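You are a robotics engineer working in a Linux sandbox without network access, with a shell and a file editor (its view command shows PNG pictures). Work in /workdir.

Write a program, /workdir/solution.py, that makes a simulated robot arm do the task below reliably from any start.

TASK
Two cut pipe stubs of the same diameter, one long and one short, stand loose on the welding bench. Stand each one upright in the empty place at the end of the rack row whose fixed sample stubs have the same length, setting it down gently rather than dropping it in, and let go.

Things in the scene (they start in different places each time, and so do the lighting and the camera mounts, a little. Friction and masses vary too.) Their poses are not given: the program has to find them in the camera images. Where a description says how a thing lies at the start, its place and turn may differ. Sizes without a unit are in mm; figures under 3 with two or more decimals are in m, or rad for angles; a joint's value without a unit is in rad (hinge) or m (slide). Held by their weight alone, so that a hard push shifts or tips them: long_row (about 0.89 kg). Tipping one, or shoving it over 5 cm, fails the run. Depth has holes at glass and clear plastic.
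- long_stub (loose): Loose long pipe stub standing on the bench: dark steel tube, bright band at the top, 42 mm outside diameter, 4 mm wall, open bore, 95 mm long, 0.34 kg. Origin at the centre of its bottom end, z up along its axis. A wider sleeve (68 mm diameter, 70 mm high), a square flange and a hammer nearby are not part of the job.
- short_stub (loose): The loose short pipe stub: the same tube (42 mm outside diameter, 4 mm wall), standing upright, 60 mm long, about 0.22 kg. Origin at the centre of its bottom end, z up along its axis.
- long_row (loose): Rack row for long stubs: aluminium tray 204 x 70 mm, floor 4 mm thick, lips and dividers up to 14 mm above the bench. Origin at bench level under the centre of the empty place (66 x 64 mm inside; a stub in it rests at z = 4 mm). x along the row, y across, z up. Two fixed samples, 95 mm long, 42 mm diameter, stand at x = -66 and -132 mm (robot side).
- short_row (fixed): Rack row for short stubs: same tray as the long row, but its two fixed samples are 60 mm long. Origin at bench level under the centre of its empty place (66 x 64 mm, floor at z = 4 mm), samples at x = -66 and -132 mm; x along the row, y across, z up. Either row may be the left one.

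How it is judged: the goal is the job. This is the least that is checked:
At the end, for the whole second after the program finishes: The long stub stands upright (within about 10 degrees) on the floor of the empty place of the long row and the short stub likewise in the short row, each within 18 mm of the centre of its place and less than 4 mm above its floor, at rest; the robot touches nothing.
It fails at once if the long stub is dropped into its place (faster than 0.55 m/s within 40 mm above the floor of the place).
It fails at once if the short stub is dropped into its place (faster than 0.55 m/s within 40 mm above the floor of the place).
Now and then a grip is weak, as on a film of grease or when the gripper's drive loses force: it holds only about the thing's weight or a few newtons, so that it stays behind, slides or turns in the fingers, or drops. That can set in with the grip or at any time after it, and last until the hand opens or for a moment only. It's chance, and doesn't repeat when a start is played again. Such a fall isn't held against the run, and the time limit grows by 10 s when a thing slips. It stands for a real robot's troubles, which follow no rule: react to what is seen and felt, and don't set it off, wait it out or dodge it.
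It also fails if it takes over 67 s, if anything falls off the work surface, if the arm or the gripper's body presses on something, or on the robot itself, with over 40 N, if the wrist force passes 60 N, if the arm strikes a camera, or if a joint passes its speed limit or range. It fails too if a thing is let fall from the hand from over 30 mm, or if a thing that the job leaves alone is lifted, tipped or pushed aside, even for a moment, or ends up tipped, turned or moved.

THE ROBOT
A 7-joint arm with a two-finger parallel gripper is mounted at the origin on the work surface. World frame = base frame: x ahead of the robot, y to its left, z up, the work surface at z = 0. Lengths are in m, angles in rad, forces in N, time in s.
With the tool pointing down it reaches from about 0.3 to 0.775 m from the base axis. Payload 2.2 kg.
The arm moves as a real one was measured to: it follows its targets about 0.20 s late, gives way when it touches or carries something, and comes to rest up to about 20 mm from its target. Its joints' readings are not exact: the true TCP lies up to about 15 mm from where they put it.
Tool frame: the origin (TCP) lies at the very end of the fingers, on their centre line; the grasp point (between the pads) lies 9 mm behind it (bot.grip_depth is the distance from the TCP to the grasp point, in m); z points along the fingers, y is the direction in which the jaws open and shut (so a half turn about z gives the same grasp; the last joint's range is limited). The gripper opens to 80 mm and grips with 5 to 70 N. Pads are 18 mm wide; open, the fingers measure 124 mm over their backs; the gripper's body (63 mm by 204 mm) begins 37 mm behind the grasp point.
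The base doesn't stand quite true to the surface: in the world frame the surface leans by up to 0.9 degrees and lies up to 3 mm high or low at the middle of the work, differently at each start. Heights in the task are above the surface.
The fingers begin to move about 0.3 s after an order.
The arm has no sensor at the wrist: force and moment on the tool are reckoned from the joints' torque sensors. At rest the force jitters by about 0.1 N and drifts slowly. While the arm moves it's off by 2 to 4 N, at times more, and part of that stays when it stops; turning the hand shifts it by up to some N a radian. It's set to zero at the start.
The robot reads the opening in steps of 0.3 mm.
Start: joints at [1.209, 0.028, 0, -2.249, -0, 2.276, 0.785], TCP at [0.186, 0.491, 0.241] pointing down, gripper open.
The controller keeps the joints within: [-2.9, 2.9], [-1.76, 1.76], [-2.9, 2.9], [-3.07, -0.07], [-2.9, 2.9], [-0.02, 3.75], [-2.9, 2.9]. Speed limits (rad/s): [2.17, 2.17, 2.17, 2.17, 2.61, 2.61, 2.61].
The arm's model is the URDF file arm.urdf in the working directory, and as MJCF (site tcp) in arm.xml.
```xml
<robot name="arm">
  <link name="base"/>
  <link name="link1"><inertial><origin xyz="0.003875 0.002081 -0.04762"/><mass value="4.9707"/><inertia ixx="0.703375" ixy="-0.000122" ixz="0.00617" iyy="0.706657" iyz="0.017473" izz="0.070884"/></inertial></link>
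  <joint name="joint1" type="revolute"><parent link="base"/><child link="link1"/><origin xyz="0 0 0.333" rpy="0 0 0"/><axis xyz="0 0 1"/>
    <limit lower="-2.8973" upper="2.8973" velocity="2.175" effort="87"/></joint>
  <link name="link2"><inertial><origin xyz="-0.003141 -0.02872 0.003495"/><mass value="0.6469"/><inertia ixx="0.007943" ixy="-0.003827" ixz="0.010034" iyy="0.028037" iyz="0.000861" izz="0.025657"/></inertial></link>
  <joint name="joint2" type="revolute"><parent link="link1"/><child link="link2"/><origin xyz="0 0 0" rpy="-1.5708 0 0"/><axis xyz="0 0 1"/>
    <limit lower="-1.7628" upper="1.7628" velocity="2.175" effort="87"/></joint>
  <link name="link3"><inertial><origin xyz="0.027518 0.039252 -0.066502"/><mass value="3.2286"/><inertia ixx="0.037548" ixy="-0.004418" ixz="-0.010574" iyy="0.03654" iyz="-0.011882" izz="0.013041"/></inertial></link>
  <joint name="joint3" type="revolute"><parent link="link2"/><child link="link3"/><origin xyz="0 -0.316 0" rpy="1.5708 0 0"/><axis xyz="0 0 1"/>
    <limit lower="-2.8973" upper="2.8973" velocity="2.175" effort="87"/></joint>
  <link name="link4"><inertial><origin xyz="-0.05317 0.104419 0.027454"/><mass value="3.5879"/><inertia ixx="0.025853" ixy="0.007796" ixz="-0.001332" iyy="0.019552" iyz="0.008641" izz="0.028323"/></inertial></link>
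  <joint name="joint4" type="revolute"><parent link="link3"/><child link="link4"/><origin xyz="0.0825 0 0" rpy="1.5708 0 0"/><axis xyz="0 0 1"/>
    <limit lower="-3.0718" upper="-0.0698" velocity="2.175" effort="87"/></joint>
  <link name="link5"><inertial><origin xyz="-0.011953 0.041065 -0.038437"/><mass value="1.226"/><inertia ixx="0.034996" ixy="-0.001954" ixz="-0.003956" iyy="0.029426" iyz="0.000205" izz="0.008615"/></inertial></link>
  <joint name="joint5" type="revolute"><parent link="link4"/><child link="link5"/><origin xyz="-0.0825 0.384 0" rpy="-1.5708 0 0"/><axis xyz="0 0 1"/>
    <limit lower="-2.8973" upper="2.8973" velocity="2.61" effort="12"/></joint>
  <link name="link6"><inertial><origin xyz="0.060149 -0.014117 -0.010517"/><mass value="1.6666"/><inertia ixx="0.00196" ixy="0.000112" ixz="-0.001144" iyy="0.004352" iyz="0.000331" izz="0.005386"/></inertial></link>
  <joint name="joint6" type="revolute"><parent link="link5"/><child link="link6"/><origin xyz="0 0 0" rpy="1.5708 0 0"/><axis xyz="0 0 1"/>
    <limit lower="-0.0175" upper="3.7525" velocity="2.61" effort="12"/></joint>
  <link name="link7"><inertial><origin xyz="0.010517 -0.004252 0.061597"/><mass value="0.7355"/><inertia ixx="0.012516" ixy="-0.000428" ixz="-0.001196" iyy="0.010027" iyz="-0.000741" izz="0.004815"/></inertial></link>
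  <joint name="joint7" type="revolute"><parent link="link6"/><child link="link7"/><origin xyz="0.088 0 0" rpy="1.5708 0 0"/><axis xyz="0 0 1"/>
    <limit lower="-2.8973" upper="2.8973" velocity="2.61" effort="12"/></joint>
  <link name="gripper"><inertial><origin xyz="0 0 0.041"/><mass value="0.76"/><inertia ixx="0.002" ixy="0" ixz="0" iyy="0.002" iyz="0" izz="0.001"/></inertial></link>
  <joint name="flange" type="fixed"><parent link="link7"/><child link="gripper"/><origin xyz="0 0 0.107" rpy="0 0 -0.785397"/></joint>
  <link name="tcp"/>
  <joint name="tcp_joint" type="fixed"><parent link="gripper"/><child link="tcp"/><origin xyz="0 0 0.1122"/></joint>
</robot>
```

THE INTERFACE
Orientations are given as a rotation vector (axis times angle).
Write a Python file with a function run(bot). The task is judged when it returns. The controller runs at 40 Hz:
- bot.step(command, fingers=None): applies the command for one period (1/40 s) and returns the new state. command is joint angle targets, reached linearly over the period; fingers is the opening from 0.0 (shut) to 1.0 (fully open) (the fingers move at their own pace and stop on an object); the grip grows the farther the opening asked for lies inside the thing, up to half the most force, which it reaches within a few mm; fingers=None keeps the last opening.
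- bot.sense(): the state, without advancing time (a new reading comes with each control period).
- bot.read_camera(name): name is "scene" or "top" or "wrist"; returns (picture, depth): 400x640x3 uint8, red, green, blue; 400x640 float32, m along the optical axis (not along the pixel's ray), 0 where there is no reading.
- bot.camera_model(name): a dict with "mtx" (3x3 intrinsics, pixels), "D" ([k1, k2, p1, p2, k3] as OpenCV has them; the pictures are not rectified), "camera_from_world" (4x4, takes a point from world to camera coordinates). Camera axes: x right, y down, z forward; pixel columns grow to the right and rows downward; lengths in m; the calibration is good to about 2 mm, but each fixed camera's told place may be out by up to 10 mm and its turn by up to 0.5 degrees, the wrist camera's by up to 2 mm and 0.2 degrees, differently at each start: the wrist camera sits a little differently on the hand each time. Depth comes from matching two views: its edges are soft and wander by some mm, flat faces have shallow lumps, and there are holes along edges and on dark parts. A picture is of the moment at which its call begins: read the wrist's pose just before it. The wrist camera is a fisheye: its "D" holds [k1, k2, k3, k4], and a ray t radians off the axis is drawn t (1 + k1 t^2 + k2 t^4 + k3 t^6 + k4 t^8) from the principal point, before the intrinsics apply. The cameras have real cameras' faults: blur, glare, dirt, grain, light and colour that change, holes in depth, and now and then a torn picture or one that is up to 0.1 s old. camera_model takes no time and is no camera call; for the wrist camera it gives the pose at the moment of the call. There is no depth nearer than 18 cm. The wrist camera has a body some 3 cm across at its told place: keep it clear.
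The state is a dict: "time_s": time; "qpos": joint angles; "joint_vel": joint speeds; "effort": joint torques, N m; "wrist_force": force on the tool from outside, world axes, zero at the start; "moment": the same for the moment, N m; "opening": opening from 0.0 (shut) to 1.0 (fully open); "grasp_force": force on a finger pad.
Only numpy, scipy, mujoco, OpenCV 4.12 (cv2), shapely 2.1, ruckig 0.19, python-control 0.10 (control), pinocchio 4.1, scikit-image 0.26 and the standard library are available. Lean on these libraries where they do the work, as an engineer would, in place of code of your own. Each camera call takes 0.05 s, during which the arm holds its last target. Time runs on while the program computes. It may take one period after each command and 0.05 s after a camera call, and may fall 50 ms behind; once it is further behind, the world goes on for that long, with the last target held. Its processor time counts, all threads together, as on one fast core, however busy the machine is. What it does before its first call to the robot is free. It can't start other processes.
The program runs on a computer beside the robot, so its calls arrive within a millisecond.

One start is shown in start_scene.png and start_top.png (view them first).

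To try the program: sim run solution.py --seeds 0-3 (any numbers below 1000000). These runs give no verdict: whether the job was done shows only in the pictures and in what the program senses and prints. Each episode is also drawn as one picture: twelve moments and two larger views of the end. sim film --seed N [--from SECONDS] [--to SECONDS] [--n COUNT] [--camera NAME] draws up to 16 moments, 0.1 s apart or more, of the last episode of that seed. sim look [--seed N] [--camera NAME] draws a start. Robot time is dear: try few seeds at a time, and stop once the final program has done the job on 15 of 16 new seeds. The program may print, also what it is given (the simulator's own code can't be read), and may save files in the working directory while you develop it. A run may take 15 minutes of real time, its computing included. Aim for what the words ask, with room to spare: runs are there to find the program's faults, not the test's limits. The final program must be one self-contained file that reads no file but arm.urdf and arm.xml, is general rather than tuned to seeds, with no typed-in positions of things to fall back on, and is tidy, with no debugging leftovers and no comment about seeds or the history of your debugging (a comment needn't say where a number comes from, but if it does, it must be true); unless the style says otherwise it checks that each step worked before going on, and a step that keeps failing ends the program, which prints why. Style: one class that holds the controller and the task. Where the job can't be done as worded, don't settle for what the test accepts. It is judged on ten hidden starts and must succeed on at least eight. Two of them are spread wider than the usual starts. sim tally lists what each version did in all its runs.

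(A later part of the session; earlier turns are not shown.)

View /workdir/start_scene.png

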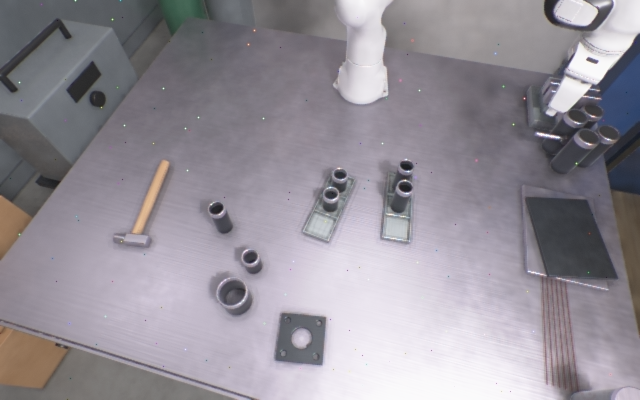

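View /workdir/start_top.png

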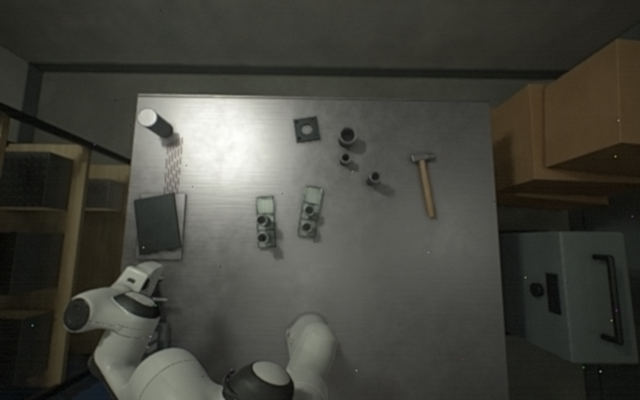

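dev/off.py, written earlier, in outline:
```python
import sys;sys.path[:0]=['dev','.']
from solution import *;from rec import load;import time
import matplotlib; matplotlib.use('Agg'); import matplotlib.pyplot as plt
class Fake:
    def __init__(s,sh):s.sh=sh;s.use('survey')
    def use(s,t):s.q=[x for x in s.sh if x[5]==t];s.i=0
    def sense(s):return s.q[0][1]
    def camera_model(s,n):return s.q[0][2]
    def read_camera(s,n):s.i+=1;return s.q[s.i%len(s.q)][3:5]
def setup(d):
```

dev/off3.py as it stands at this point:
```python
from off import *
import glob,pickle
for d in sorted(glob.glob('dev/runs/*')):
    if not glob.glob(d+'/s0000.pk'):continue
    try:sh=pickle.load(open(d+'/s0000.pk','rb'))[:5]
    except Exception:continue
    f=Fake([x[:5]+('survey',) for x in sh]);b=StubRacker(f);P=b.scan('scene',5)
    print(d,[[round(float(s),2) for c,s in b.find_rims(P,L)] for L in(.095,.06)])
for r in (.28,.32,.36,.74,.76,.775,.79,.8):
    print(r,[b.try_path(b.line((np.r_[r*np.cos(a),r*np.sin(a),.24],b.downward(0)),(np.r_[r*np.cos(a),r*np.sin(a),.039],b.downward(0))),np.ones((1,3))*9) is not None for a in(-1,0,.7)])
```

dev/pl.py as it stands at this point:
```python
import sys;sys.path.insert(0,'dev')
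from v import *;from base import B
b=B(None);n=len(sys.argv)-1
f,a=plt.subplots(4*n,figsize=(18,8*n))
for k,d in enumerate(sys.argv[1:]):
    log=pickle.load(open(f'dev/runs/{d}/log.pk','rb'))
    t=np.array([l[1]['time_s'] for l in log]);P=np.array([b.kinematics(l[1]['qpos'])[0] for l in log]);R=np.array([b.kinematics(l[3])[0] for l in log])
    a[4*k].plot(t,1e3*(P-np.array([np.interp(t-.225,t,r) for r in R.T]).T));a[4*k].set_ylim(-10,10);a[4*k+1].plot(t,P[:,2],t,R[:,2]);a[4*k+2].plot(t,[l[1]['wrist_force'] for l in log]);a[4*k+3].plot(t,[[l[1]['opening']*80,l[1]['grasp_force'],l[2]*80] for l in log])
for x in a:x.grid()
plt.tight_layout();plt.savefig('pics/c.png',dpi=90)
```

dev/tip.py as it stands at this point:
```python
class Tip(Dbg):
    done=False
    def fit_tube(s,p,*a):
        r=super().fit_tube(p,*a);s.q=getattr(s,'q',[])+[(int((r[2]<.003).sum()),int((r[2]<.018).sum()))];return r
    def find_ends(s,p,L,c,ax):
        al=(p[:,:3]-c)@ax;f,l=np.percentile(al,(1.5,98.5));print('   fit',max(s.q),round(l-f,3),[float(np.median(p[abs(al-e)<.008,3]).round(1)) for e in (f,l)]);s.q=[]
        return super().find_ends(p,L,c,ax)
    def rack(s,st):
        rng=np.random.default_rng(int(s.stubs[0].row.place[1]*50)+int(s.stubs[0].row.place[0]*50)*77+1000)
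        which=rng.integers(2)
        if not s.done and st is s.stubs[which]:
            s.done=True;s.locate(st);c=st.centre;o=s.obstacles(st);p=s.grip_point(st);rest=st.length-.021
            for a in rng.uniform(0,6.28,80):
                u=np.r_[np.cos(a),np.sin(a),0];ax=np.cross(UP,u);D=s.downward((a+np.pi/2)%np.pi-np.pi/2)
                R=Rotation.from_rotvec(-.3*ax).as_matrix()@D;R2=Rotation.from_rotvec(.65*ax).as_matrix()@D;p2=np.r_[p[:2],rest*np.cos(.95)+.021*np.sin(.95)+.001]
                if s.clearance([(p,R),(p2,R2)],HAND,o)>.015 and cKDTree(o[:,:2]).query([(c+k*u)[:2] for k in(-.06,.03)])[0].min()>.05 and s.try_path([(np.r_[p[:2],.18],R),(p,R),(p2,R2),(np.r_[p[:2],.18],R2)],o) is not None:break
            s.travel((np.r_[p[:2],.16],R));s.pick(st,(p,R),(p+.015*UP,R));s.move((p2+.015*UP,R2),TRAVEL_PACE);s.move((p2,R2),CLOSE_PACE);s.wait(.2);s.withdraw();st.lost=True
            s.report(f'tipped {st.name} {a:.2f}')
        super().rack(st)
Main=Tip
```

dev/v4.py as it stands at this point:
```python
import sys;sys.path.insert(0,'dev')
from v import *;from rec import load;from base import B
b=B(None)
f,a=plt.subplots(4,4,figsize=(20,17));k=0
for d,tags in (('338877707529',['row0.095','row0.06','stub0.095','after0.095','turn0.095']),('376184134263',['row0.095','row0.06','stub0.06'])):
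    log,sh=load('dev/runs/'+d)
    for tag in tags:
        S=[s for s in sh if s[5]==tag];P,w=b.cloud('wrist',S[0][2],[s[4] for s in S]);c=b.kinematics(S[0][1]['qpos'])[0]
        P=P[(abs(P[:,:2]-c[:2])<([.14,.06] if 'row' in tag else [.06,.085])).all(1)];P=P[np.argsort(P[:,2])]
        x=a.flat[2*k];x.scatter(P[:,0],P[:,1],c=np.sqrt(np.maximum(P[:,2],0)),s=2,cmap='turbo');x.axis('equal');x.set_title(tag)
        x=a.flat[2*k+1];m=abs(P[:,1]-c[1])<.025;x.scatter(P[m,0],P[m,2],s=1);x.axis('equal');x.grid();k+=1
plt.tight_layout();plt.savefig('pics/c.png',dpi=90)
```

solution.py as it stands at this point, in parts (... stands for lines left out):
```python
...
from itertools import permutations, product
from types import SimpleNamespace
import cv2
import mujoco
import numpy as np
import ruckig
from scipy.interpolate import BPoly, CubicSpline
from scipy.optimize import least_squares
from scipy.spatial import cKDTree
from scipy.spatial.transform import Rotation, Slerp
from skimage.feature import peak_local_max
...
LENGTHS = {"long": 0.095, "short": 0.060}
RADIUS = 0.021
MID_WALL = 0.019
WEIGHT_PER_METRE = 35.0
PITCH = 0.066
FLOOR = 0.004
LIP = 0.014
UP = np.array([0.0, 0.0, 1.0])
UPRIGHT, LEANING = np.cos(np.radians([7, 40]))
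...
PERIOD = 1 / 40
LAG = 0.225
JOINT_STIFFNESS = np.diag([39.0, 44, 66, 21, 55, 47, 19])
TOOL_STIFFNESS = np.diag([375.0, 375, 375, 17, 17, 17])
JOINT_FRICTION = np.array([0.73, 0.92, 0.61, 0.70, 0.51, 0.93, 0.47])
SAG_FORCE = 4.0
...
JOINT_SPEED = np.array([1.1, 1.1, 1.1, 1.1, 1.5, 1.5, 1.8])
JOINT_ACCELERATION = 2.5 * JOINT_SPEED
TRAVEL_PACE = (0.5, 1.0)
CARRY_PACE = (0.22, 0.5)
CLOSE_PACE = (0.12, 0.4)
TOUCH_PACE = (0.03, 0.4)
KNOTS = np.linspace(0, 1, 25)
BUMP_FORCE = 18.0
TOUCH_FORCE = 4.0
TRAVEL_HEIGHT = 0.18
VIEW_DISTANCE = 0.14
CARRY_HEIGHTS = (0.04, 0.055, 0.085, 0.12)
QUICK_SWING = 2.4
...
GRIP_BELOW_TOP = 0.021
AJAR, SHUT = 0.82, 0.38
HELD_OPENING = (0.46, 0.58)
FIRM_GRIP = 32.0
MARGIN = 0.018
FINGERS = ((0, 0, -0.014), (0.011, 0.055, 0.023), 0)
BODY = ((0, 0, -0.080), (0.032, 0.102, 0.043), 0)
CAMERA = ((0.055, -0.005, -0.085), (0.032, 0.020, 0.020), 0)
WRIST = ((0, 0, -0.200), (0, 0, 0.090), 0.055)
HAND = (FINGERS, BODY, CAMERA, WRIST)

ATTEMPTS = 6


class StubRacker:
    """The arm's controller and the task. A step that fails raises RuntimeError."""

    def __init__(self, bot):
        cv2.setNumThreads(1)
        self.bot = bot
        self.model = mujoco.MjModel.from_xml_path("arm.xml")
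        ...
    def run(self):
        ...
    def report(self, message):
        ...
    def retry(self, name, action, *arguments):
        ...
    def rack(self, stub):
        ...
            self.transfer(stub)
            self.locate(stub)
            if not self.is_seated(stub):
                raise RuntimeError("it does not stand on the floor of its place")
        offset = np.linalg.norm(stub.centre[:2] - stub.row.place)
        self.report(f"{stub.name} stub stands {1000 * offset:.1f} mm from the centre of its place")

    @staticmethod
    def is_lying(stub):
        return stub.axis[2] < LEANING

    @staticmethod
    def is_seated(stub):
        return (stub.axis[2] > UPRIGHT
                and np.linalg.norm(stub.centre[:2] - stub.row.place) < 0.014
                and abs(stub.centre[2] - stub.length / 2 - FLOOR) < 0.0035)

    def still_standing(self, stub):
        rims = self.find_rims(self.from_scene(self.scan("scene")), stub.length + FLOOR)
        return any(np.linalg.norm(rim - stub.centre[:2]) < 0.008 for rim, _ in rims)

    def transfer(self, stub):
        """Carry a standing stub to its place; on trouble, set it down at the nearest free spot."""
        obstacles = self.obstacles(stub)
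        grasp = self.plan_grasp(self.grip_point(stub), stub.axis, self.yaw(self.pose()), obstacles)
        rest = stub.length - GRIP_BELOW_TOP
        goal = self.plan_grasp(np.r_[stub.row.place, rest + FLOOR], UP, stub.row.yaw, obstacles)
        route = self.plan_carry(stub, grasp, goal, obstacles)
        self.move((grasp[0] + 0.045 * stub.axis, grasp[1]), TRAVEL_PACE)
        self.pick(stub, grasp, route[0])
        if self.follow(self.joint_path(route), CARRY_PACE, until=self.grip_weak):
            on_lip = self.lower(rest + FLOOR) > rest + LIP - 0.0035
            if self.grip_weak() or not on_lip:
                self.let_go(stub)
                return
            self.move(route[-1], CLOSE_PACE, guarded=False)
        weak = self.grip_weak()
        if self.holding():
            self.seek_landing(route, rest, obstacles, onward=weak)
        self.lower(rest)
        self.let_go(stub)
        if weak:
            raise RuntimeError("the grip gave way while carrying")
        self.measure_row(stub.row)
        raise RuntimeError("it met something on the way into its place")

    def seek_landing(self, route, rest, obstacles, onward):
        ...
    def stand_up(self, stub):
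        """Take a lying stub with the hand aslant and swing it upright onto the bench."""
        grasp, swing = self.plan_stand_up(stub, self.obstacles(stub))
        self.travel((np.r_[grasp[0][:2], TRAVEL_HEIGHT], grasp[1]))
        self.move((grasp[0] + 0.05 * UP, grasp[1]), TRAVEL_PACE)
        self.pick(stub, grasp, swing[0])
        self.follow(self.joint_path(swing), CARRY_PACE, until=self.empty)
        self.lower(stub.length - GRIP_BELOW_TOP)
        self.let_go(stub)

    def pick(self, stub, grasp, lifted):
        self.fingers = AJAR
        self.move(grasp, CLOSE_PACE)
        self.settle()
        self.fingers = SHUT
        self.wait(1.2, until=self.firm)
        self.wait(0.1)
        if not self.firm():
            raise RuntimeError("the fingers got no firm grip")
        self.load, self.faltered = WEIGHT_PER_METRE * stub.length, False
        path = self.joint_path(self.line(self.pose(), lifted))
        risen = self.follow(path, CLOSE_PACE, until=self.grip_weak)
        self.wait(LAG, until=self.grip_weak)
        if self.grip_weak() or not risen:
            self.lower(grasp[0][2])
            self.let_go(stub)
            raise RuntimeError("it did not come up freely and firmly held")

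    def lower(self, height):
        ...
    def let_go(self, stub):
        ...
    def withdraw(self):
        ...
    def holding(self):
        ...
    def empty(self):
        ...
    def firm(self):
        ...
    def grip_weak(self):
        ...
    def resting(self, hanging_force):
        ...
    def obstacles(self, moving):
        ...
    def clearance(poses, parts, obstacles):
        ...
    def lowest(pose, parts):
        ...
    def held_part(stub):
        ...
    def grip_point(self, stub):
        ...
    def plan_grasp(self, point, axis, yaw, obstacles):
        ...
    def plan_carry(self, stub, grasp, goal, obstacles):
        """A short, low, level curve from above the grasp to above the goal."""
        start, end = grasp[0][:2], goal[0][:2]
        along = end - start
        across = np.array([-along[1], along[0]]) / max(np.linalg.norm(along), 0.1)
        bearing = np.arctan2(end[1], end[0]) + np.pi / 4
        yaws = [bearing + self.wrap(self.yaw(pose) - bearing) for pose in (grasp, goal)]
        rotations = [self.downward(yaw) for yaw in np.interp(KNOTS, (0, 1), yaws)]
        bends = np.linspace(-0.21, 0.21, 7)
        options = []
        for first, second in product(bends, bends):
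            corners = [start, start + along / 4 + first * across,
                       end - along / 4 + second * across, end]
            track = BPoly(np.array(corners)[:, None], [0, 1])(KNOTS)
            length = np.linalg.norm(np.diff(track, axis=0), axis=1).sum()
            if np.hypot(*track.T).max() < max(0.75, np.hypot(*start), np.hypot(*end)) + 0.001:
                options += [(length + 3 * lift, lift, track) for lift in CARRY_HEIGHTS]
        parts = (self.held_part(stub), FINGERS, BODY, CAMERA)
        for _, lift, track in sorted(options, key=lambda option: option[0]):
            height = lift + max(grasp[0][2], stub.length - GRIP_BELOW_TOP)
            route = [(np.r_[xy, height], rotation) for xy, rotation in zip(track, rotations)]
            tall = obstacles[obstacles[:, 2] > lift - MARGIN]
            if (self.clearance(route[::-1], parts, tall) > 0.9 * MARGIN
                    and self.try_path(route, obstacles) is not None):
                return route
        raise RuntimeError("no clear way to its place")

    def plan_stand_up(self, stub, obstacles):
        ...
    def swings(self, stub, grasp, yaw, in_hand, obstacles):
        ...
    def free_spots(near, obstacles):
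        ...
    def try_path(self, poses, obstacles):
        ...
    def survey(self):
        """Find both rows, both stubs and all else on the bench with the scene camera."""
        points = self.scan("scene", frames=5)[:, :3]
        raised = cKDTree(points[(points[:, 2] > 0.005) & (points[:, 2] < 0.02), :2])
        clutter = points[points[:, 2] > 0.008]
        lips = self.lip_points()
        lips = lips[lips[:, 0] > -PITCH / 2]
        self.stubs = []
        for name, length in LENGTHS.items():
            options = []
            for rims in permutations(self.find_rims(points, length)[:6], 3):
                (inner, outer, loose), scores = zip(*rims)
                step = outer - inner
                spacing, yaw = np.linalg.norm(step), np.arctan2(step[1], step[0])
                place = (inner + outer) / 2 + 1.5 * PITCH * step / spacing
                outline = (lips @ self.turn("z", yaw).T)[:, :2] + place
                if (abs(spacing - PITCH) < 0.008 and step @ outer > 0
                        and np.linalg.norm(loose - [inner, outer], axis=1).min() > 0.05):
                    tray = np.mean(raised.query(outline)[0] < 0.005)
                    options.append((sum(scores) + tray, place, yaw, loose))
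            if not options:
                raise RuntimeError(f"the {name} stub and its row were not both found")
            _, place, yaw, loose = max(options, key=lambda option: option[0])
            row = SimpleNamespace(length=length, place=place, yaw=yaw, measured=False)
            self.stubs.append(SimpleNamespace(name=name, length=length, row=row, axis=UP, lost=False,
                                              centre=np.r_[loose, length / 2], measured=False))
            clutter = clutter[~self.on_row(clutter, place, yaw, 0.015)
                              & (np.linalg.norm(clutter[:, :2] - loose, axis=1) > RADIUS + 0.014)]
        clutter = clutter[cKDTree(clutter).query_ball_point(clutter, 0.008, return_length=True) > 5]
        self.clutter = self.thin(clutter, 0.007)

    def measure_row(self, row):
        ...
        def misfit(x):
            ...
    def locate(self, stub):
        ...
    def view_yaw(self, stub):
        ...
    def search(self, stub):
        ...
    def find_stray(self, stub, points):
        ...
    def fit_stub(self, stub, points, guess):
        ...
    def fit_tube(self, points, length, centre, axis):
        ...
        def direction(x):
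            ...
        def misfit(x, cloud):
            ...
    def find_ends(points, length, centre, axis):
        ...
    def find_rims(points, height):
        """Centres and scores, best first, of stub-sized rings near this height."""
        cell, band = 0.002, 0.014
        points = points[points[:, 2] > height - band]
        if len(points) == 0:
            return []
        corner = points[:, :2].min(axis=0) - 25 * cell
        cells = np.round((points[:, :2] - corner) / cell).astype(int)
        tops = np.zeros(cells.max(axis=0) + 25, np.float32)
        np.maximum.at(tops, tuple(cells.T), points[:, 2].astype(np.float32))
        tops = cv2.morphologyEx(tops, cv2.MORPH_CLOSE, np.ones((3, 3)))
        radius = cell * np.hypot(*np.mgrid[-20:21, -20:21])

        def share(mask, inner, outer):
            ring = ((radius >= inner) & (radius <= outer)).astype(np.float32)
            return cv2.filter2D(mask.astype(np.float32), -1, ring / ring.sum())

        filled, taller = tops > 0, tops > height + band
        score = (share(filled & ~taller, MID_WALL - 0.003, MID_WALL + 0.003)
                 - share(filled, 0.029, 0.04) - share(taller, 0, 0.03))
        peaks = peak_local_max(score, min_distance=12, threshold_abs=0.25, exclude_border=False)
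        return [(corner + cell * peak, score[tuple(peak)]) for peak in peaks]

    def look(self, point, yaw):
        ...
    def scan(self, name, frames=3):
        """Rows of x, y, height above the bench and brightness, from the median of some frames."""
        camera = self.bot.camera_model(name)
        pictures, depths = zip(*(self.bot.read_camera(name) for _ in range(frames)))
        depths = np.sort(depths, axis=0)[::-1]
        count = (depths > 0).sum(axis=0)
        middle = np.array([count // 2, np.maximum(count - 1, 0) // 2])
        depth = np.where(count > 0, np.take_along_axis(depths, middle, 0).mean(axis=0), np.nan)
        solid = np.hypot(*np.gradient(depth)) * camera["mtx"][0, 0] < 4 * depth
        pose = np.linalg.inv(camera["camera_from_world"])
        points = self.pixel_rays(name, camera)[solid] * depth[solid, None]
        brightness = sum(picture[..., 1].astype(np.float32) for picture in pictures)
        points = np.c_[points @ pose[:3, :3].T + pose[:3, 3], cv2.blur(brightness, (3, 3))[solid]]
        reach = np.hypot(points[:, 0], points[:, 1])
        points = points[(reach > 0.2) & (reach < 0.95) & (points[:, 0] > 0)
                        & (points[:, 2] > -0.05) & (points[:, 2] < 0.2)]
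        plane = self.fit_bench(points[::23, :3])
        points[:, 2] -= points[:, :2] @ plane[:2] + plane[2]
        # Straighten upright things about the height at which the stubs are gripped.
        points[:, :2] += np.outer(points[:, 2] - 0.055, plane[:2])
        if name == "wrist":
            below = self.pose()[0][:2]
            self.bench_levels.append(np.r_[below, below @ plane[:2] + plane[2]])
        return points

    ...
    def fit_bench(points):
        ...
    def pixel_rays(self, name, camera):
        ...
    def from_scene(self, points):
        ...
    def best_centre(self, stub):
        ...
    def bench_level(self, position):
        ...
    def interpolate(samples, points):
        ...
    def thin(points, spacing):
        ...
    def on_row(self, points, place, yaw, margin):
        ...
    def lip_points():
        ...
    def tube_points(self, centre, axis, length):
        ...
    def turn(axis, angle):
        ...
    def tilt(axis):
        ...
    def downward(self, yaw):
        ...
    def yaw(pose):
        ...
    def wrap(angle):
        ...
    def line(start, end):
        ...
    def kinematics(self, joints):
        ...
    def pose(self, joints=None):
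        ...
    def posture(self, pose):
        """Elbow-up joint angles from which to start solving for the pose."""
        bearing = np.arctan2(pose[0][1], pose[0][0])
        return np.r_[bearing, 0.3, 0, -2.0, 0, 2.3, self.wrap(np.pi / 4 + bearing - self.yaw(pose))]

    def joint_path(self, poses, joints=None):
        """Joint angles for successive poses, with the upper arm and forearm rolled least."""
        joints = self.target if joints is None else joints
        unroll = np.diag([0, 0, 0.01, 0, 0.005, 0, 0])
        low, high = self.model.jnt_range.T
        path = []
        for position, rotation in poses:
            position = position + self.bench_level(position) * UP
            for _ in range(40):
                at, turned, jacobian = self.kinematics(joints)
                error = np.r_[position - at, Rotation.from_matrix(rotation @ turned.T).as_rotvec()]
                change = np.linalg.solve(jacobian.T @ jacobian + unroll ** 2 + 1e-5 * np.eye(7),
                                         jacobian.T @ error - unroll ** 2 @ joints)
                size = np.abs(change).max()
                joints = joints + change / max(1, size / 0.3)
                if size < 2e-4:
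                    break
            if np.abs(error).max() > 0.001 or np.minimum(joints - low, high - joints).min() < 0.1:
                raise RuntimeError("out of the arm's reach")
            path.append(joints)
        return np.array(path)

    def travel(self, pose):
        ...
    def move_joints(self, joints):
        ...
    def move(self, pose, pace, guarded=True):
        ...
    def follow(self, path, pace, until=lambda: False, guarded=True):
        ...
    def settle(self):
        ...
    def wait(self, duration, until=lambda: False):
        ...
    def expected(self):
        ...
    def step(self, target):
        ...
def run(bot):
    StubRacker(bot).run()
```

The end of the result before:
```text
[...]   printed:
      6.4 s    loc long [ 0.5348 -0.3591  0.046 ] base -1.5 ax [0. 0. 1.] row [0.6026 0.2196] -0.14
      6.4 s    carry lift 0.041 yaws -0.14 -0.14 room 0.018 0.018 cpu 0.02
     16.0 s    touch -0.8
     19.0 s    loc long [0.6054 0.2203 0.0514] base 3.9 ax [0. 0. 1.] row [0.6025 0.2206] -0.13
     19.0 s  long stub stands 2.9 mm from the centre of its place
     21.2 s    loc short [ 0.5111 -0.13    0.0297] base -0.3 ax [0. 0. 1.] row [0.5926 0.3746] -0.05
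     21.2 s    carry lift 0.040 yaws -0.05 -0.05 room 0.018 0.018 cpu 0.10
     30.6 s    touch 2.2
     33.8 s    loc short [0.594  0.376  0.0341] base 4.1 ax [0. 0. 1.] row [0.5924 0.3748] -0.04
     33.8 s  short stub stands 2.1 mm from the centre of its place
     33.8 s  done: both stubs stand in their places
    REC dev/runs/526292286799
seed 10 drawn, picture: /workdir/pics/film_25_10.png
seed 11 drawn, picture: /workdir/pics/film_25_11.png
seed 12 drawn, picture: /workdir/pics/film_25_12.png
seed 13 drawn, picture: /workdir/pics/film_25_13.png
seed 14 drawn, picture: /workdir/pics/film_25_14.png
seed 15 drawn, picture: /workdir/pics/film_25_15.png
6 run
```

```bash
cd /workdir; cat > dev/off4.py <<'E'
from off import *
import glob,pickle,itertools
src=open('solution.py').read();D={}
for d in sorted(glob.glob('dev/runs/*')):
    try:sh=pickle.load(open(d+'/s0000.pk','rb'))[:5]
    except Exception:continue
    f=Fake([x[:5]+('survey',) for x in sh]);b=StubRacker(f);b.survey();D[tuple(b.stubs[0].centre.round(2))]=(f,b.stubs)
print(len(D))
for lim,close,band in itertools.product((4,6,9),(3,5),(.014,.018)):
    g={};exec(src.replace("< 4 * depth",f"< {lim} * depth").replace("np.ones((3, 3))",f"np.ones(({close},{close}))").replace("0.002, 0.014",f"0.002, {band}").replace("threshold_abs=0.25","threshold_abs=0.05"),g);T=[];F=[]
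    for f,st in D.values():
        b=g['StubRacker'](f);P=b.scan('scene',5)
        for s in st:
            u=np.r_[np.cos(s.row.yaw),np.sin(s.row.yaw)];G=np.array([s.centre[:2],s.row.place-.066*u,s.row.place-.132*u]);R=b.find_rims(P,s.length)
            T+=[max([sc for c,sc in R if np.linalg.norm(c-x)<.007],default=0) for x in G];F+=[sc for c,sc in R if np.linalg.norm(G-c,axis=1).min()>.05]
    print(lim,close,band,np.sort(T)[:3].round(2),np.sort(F)[-3:].round(2))
E
OMP_NUM_THREADS=1 python dev/off4.py
```

```text
16
4 3 0.014 [0.41 0.42 0.42] [0.26 0.3  0.3 ]
4 3 0.018 [0.49 0.5  0.51] [0.71 0.73 0.77]
4 5 0.014 [0.   0.44 0.44] [0.27 0.29 0.3 ]
4 5 0.018 [0.   0.51 0.52] [0.6  0.66 0.84]
6 3 0.014 [0.   0.45 0.47] [0.3  0.3  0.33]
6 3 0.018 [0.   0.54 0.59] [0.65 0.65 0.72]
6 5 0.014 [0.   0.   0.49] [0.3  0.3  0.33]
6 5 0.018 [0.   0.51 0.6 ] [0.43 0.45 0.55]
9 3 0.014 [0.   0.45 0.47] [0.35 0.36 0.38]
9 3 0.018 [0.6  0.61 0.62] [0.59 0.6  0.67]
9 5 0.014 [0.   0.49 0.52] [0.37 0.39 0.45]
9 5 0.018 [0.   0.63 0.64] [0.41 0.45 0.48]
```

```bash
cd /workdir; sed -i '/^for lim,close/,$d' dev/off4.py; cp dev/off4.py dev/off5.py; cat >> dev/off5.py <<'E'
fig,a=plt.subplots(3,5,figsize=(18,11));a=iter(a.flat)
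for lim,band in ((4,.014),(6,.014),(4,.018)):
    g={};exec(src.replace("< 4 * depth",f"< {lim} * depth").replace("0.002, 0.014",f"0.002, {band}").replace("threshold_abs=0.25","threshold_abs=0.05"),g);T=[];F=[]
    for f,st in D.values():
        b=g['StubRacker'](f);P=b.scan('scene',5)
        for s in st:
            u=np.r_[np.cos(s.row.yaw),np.sin(s.row.yaw)];G=np.array([s.centre[:2],s.row.place-.066*u,s.row.place-.132*u]);R=b.find_rims(P,s.length)
            T+=[(max([sc for c,sc in R if np.linalg.norm(c-x)<.007],default=0),x,P) for x in G];F+=[(-sc,c,P) for c,sc in R if np.linalg.norm(G-c,axis=1).min()>.05]
    for sc,c,P in sorted(T,key=lambda x:x[0])[:3]+sorted(F,key=lambda x:x[0])[:2]:
        P=P[(abs(P[:,:2]-c)<.06).all(1)];P=P[np.argsort(P[:,2])];x=next(a);x.scatter(*P[:,:2].T,c=P[:,2],s=14,vmin=0,vmax=.1,cmap='turbo');x.plot(*c,'r+');x.set_title(f'{lim} {band} {sc:.2f} max {P[-20,2]:.3f}')
plt.tight_layout();plt.savefig('pics/c.png',dpi=85)
E
OMP_NUM_THREADS=1 python dev/off5.py
```

View /workdir/pics/c.png

```text
16
```

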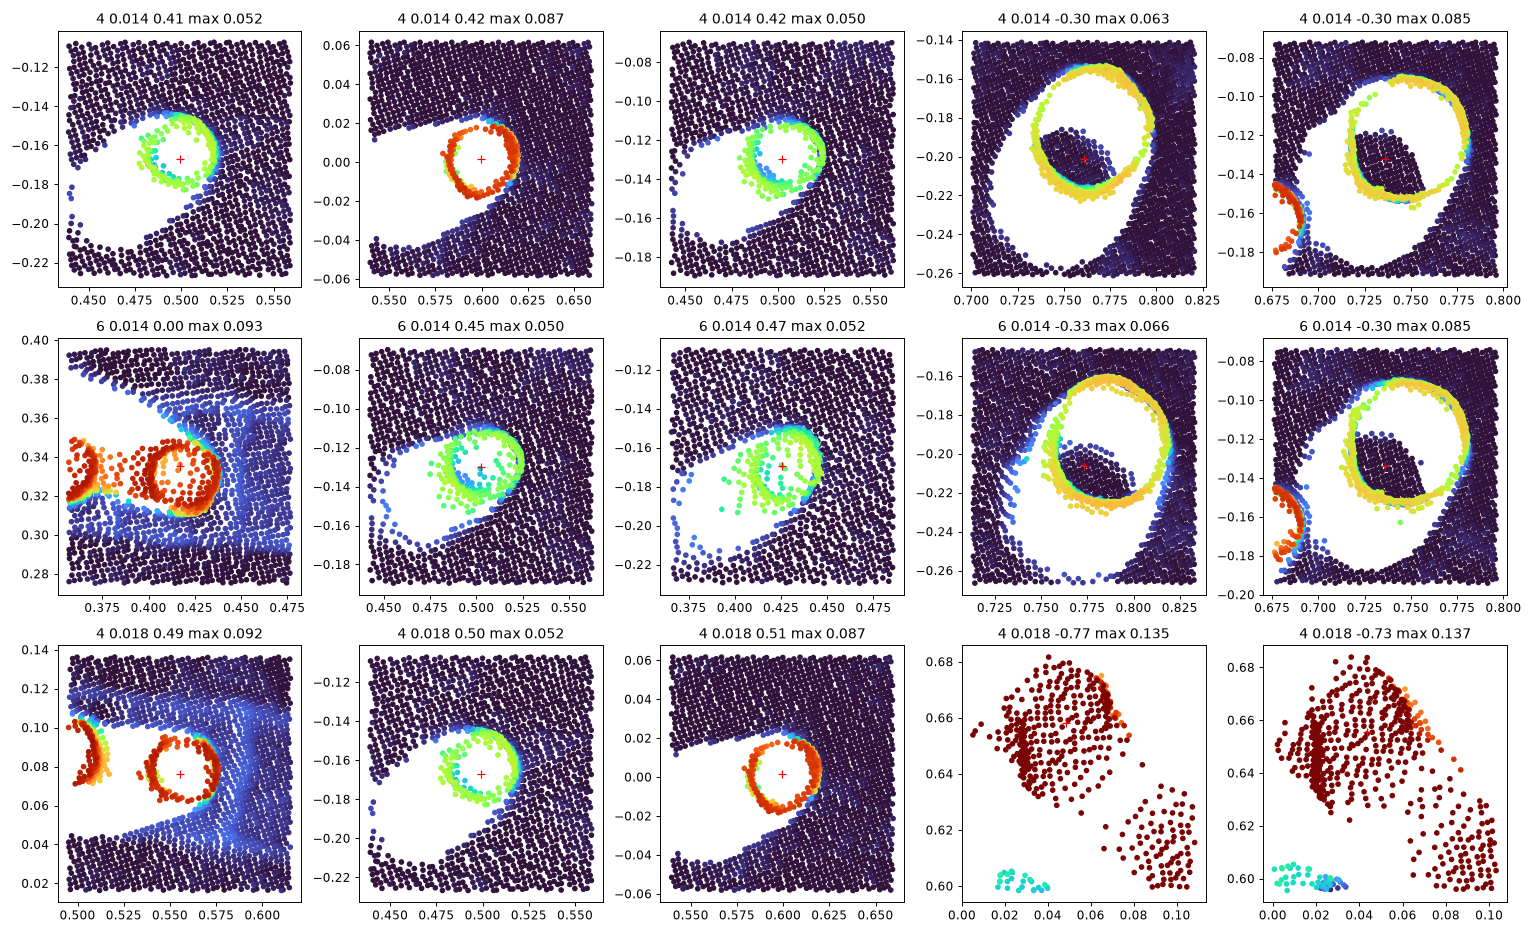

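```bash
cd /workdir; python - <<'E'
s=open('solution.py').read()
def rep(a,b):
    global s
    assert s.count(a)==1,a
    s=s.replace(a,b)
rep("ATTEMPTS = 6\n","# The scene camera's soft depth makes thin rims look this much lower than they are\nRIM_SHORTFALL = 0.007\n\nATTEMPTS = 6\n")
rep("permutations(self.find_rims(points, length)[:6], 3)","permutations(self.find_rims(points, length - RIM_SHORTFALL)[:8], 3)")
rep("""        rims = self.find_rims(self.from_scene(self.scan("scene")), stub.length + FLOOR)
""","""        points = self.from_scene(self.scan("scene"))
        rims = self.find_rims(points, stub.length + FLOOR - RIM_SHORTFALL)
""")
rep("""                outline = (lips @ self.turn("z", yaw).T)[:, :2] + place
""","")
rep("""                    tray = np.mean(raised.query(outline)[0] < 0.005)
                    options.append((sum(scores) + tray, place, yaw, loose))
""","""                    outline = (lips @ self.turn("z", yaw).T)[:, :2] + place
                    tray = np.mean(raised.query(outline)[0] < 0.005)
                    on_bench = len(bench.query_ball_point(loose, 0.05)) > 15
                    options.append((sum(scores) + tray + on_bench, place, yaw, loose))
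""")
rep("        clutter = points[points[:, 2] > 0.008]\n","        bench = cKDTree(points[points[:, 2] < 0.005, :2][::5])\n        clutter = points[points[:, 2] > 0.008]\n")
rep("        self.clutter = self.thin(clutter, 0.007)\n","        clutter[clutter[:, 2] > 0.045, 2] += RIM_SHORTFALL\n        self.clutter = self.thin(clutter, 0.007)\n")
rep("""                 - share(filled, 0.029, 0.04) - share(taller, 0, 0.03))""","""                 - share(filled, 0.029, 0.04) - share(taller, 0, 0.03)
                 - share(tops > height, 0, 0.008) / 2)""")
rep("min_distance=12","min_distance=8")
open('solution.py','w').write(s)
E
cat >> dev/off4.py <<'E'
for sf in (.003,.005,.007,.009,.011):
    g={};exec(src.replace("threshold_abs=0.25","threshold_abs=0.05"),g);T=[];F=[];N=[]
    for f,st in D.values():
        b=g['StubRacker'](f);P=b.scan('scene',5)
        for s in st:
            u=np.r_[np.cos(s.row.yaw),np.sin(s.row.yaw)];G=np.array([s.centre[:2],s.row.place-.066*u,s.row.place-.132*u]);R=b.find_rims(P,s.length-sf);N.append(sum(sc>.25 for c,sc in R))
            T+=[max([sc for c,sc in R if np.linalg.norm(c-x)<.007],default=0) for x in G];F+=[sc for c,sc in R if np.linalg.norm(G-c,axis=1).min()>.05]
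    print(sf,np.sort(T)[:3].round(2),np.sort(T[::3])[:3].round(2),np.sort(F)[-3:].round(2),max(N))
print([(*map(float,k[:2]),*map(float,v[1][1].centre[:2].round(2))) for k,v in D.items()])
E
OMP_NUM_THREADS=1 python dev/off4.py
```

```text
16
0.003 [0.48 0.49 0.5 ] [0.48 0.5  0.51] [0.27 0.3  0.31] 5
0.005 [0.49 0.51 0.52] [0.51 0.52 0.52] [0.27 0.3  0.31] 5
0.007 [0.51 0.52 0.53] [0.52 0.53 0.53] [0.27 0.3  0.31] 5
0.009 [0.51 0.52 0.53] [0.52 0.53 0.53] [0.26 0.3  0.3 ] 5
0.011 [0.51 0.53 0.53] [0.53 0.53 0.53] [0.21 0.23 0.24] 5
[(0.45, -0.15, 0.59, -0.35), (0.53, -0.08, 0.6, -0.35), (0.48, -0.33, 0.43, -0.17), (0.58, -0.38, 0.52, -0.17), (0.58, -0.03, 0.56, -0.36), (0.49, -0.33, 0.68, -0.12), (0.4, -0.25, 0.47, -0.16), (0.66, -0.26, 0.45, -0.35), (0.67, -0.16, 0.57, -0.26), (0.49, -0.17, 0.6, -0.32), (0.5, -0.03, 0.65, -0.21), (0.59, -0.29, 0.53, -0.15), (0.53, -0.36, 0.5, -0.13), (0.57, -0.31, 0.5, -0.16), (0.6, 0.0, 0.46, -0.3), (0.53, -0.26, 0.48, -0.2)]
```

```bash
cd /workdir; python - <<'E'
s=open('solution.py').read()
def rep(a,b):
    global s
    assert s.count(a)==1,a
    s=s.replace(a,b)
rep("""        self.move((grasp[0] + 0.045 * stub.axis, grasp[1]), TRAVEL_PACE)
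        self.pick(stub, grasp, route[0])
""","        self.pick(stub, grasp, stub.axis, route[0])\n")
rep("""        self.travel((np.r_[grasp[0][:2], TRAVEL_HEIGHT], grasp[1]))
        self.move((grasp[0] + 0.05 * UP, grasp[1]), TRAVEL_PACE)
        self.pick(stub, grasp, swing[0])
""","        self.pick(stub, grasp, UP, swing[0])\n")
rep("""    def pick(self, stub, grasp, lifted):
        self.fingers = AJAR
""",'''    def pick(self, stub, grasp, side, lifted):
        """Come at the grasp from the given side, grip, and rise to the lifted pose."""
        self.fingers = AJAR
        if Rotation.from_matrix(grasp[1].T @ self.pose()[1]).magnitude() > 0.2:
            self.travel((np.r_[grasp[0][:2], TRAVEL_HEIGHT], grasp[1]))
        self.move((grasp[0] + 0.045 * side, grasp[1]), TRAVEL_PACE)
''')
rep("""        bearing = np.arctan2(end[1], end[0]) + np.pi / 4
        yaws = [bearing + self.wrap(self.yaw(pose) - bearing) for pose in (grasp, goal)]
""","""        # Turn the way round that keeps the last joint within its range.
        yaws = [np.pi / 4 + joints[0] - joints[6] for joints in map(self.posture, (grasp, goal))]
""")
rep("high - joints).min() < 0.1:","high - joints).min() < 0.06:")
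rep('''    @staticmethod
    def wrap(angle):
        return (angle + np.pi) % (2 * np.pi) - np.pi

''',"")
rep("        return np.r_[bearing, 0.3, 0, -2.0, 0, 2.3, self.wrap(np.pi / 4 + bearing - self.yaw(pose))]","        twist = np.pi / 4 + bearing - self.yaw(pose)\n        return np.r_[bearing, 0.3, 0, -2.0, 0, 2.3, (twist + np.pi) % (2 * np.pi) - np.pi]")
open('solution.py','w').write(s)
s=open('dev/tip.py').read().replace("s.pick(st,(p,R),(","s.pick(st,(p,R),UP,(");open('dev/tip.py','w').write(s)
E
cat > dev/off6.py <<'E'
from off import *
rng=np.random.default_rng(0);f,b=setup('376184134263');R=[]
for i in range(150):
    y=rng.uniform(-.02,.25);ys=rng.permutation([y,y+rng.uniform(.12,.22)])
    for s,y in zip(b.stubs,ys):s.row.place=np.r_[rng.uniform(.45,min(.73,np.sqrt(.775**2-y*y))),y];s.row.yaw=rng.uniform(-.25,.25);s.centre=np.r_[2,2,.03];s.measured=True
    for s in b.stubs:
        T=cKDTree(b.obstacles(s)[:,:2])
        while 1:
            s.centre=np.r_[rng.uniform(.35,.74),rng.uniform(-.45,.08),s.length/2]
            if .035<T.query(s.centre[:2])[0]<.07 and np.hypot(*s.centre[:2])<.775:break
    for s in b.stubs:
        t=time.time();o=b.obstacles(s)
        try:
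            g=b.plan_grasp(b.grip_point(s),UP,s.row.yaw,o);G=b.plan_grasp(np.r_[s.row.place,s.length-.017],UP,s.row.yaw,o);r=b.plan_carry(s,g,G,o)
            R.append((time.time()-t,b.clearance([g],HAND,o),b.clearance([G],HAND,o),r[0][0][2]-g[0][2]))
        except RuntimeError as e:print(e,s.name,s.centre,s.row)
        s.centre=np.r_[s.row.place,s.length/2+.004]
print(len(R));print(np.percentile(R,[0,2,50,90,100],axis=0).round(3))
E
OMP_NUM_THREADS=1 python dev/off6.py | tail -n +5; awk 'length>100' solution.py; sed -n 85,265p solution.py
```

```text
300
[[0.04  0.01  0.014 0.04 ]
 [0.042 0.016 0.016 0.04 ]
 [0.052 0.018 0.018 0.04 ]
 [0.172 0.018 0.018 0.055]
 [0.47  0.018 0.018 0.12 ]]
            self.stubs.append(SimpleNamespace(name=name, length=length, row=row, axis=UP, lost=False,
        self.stubs = []
        self.clutter = np.empty((0, 3))
        self.scene_offsets = []
        self.bench_levels = []
        self.fingers = 1.0
        self.load = 0.0
        self.faltered = False
        self.state = bot.sense()
        self.home = self.target = np.array(self.state["qpos"])
        self.history = [np.r_[self.state["time_s"], self.target]]

    # ---------------------------------------------------------------- task

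    def run(self):
        try:
            self.retry("survey", self.survey)
            hand = self.pose()[0][:2]
            for stub in sorted(self.stubs, key=lambda s: np.linalg.norm(s.row.place - hand)):
                self.retry(f"{stub.name} row", self.measure_row, stub.row)
            for stub in self.stubs:
                self.retry(f"{stub.name} stub", self.rack, stub)
            for stub in self.stubs[:-1]:
                if not self.still_standing(stub):
                    self.retry(f"{stub.name} stub", self.rack, stub)
            self.report("done: both stubs stand in their places")
        except RuntimeError as reason:
            self.report(f"giving up: {reason}")

    def report(self, message):
        print(f"{self.state['time_s']:5.1f} s  {message}")

    def retry(self, name, action, *arguments):
        for _ in range(ATTEMPTS):
            try:
                return action(*arguments)
            except RuntimeError as error:
                reason = f"{name}: {error}"
                self.report(reason)
                self.withdraw()
        raise RuntimeError(f"{reason} ({ATTEMPTS} attempts)")

    def rack(self, stub):
        """Bring the stub from wherever it is to its place, and see that it stands there."""
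        self.locate(stub)
        if self.is_lying(stub):
            self.report(f"{stub.name} stub lies on its side")
            self.stand_up(stub)
            self.locate(stub)
            if self.is_lying(stub):
                raise RuntimeError("it did not stay standing")
        if not self.is_seated(stub):
            self.transfer(stub)
            self.locate(stub)
            if not self.is_seated(stub):
                raise RuntimeError("it does not stand on the floor of its place")
        offset = np.linalg.norm(stub.centre[:2] - stub.row.place)
        self.report(f"{stub.name} stub stands {1000 * offset:.1f} mm from the centre of its place")

    @staticmethod
    def is_lying(stub):
        return stub.axis[2] < LEANING

    @staticmethod
    def is_seated(stub):
        return (stub.axis[2] > UPRIGHT
                and np.linalg.norm(stub.centre[:2] - stub.row.place) < 0.014
                and abs(stub.centre[2] - stub.length / 2 - FLOOR) < 0.0035)

    def still_standing(self, stub):
        points = self.from_scene(self.scan("scene"))
        rims = self.find_rims(points, stub.length + FLOOR - RIM_SHORTFALL)
        return any(np.linalg.norm(rim - stub.centre[:2]) < 0.008 for rim, _ in rims)

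    def transfer(self, stub):
        """Carry a standing stub to its place; on trouble, set it down at the nearest free spot."""
        obstacles = self.obstacles(stub)
        grasp = self.plan_grasp(self.grip_point(stub), stub.axis, self.yaw(self.pose()), obstacles)
        rest = stub.length - GRIP_BELOW_TOP
        goal = self.plan_grasp(np.r_[stub.row.place, rest + FLOOR], UP, stub.row.yaw, obstacles)
        route = self.plan_carry(stub, grasp, goal, obstacles)
        self.pick(stub, grasp, stub.axis, route[0])
        if self.follow(self.joint_path(route), CARRY_PACE, until=self.grip_weak):
            on_lip = self.lower(rest + FLOOR) > rest + LIP - 0.0035
            if self.grip_weak() or not on_lip:
                self.let_go(stub)
                return
            self.move(route[-1], CLOSE_PACE, guarded=False)
        weak = self.grip_weak()
        if self.holding():
            self.seek_landing(route, rest, obstacles, onward=weak)
        self.lower(rest)
        self.let_go(stub)
        if weak:
            raise RuntimeError("the grip gave way while carrying")
        self.measure_row(stub.row)
        raise RuntimeError("it met something on the way into its place")

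    def seek_landing(self, route, rest, obstacles, onward):
        """Go back along the route, or onward if allowed, to the nearest spot fit for landing."""
        track = np.array([position[:2] for position, _ in route])
        distance = np.linalg.norm(track - self.pose()[0][:2], axis=1)
        here = np.argmin(distance)
        free = np.flatnonzero(cKDTree(obstacles[:, :2]).query(track)[0] > RADIUS + 0.012)
        spots = [0, len(route) - 1] + [i for i in free if self.clearance(
            [(np.r_[track[i], rest], route[i][1])], HAND, obstacles) > MARGIN / 2]
        spot = min((i for i in spots if onward or i < max(here, 1)), key=lambda i: distance[i])
        if spot != here or spot not in free:
            way = route[here + 1:spot + 1] if spot > here else route[spot:max(here, spot + 1)][::-1]
            self.follow(self.joint_path([self.pose()] + way), CARRY_PACE, until=self.empty)

    def stand_up(self, stub):
        """Take a lying stub with the hand aslant and swing it upright onto the bench."""
        grasp, swing = self.plan_stand_up(stub, self.obstacles(stub))
        self.pick(stub, grasp, UP, swing[0])
        self.follow(self.joint_path(swing), CARRY_PACE, until=self.empty)
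        self.lower(stub.length - GRIP_BELOW_TOP)
        self.let_go(stub)

    def pick(self, stub, grasp, side, lifted):
        """Come at the grasp from the given side, grip, and rise to the lifted pose."""
        self.fingers = AJAR
        if Rotation.from_matrix(grasp[1].T @ self.pose()[1]).magnitude() > 0.2:
            self.travel((np.r_[grasp[0][:2], TRAVEL_HEIGHT], grasp[1]))
        self.move((grasp[0] + 0.045 * side, grasp[1]), TRAVEL_PACE)
        self.move(grasp, CLOSE_PACE)
        self.settle()
        self.fingers = SHUT
        self.wait(1.2, until=self.firm)
        self.wait(0.1)
        if not self.firm():
            raise RuntimeError("the fingers got no firm grip")
        self.load, self.faltered = WEIGHT_PER_METRE * stub.length, False
        path = self.joint_path(self.line(self.pose(), lifted))
        risen = self.follow(path, CLOSE_PACE, until=self.grip_weak)
        self.wait(LAG, until=self.grip_weak)
        if self.grip_weak() or not risen:
            self.lower(grasp[0][2])
            self.let_go(stub)
            raise RuntimeError("it did not come up freely and firmly held")

    def lower(self, height):
        """Sink towards this height until the stub is felt to rest; returns the height reached."""
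        position, rotation = self.pose()
        for level, pace in ((height + 0.03, CLOSE_PACE), (height - 0.015, TOUCH_PACE)):
            if self.empty() or self.pose()[0][2] < level + 0.015:
                continue
            self.settle()
            hanging = self.state["wrist_force"][2]
            path = self.joint_path(self.line(self.pose(), (np.r_[position[:2], level], rotation)))
            if not self.follow(path, pace, until=lambda: self.empty() or self.resting(hanging)):
                break
        return self.pose(self.state["qpos"])[0][2]

    def let_go(self, stub):
        stub.centre, stub.axis = np.r_[self.pose()[0][:2], stub.length / 2], UP
        if self.empty():
            stub.lost = True
            raise RuntimeError("it slipped out of the fingers")
        self.withdraw()

    def withdraw(self):
        """Stop pressing, let go and rise clear of everything on the bench."""
        position, rotation = self.pose()
        if self.fingers == SHUT:
            eased = np.r_[position[:2], max(position[2], self.pose(self.state["qpos"])[0][2])]
            self.move((eased, rotation), TRAVEL_PACE, guarded=False)
            self.fingers, self.load = AJAR, 0.0
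            self.wait(1.2, until=lambda: self.state["opening"] > AJAR - 0.1)
        if position[2] < TRAVEL_HEIGHT:
            self.move((np.r_[position[:2], TRAVEL_HEIGHT], rotation), TRAVEL_PACE, guarded=False)

    def holding(self):
        return HELD_OPENING[0] < self.state["opening"] < HELD_OPENING[1]

    def empty(self):
        return self.state["opening"] < HELD_OPENING[0]

    def firm(self):
        return self.holding() and self.state["grasp_force"] > FIRM_GRIP

    def grip_weak(self):
```

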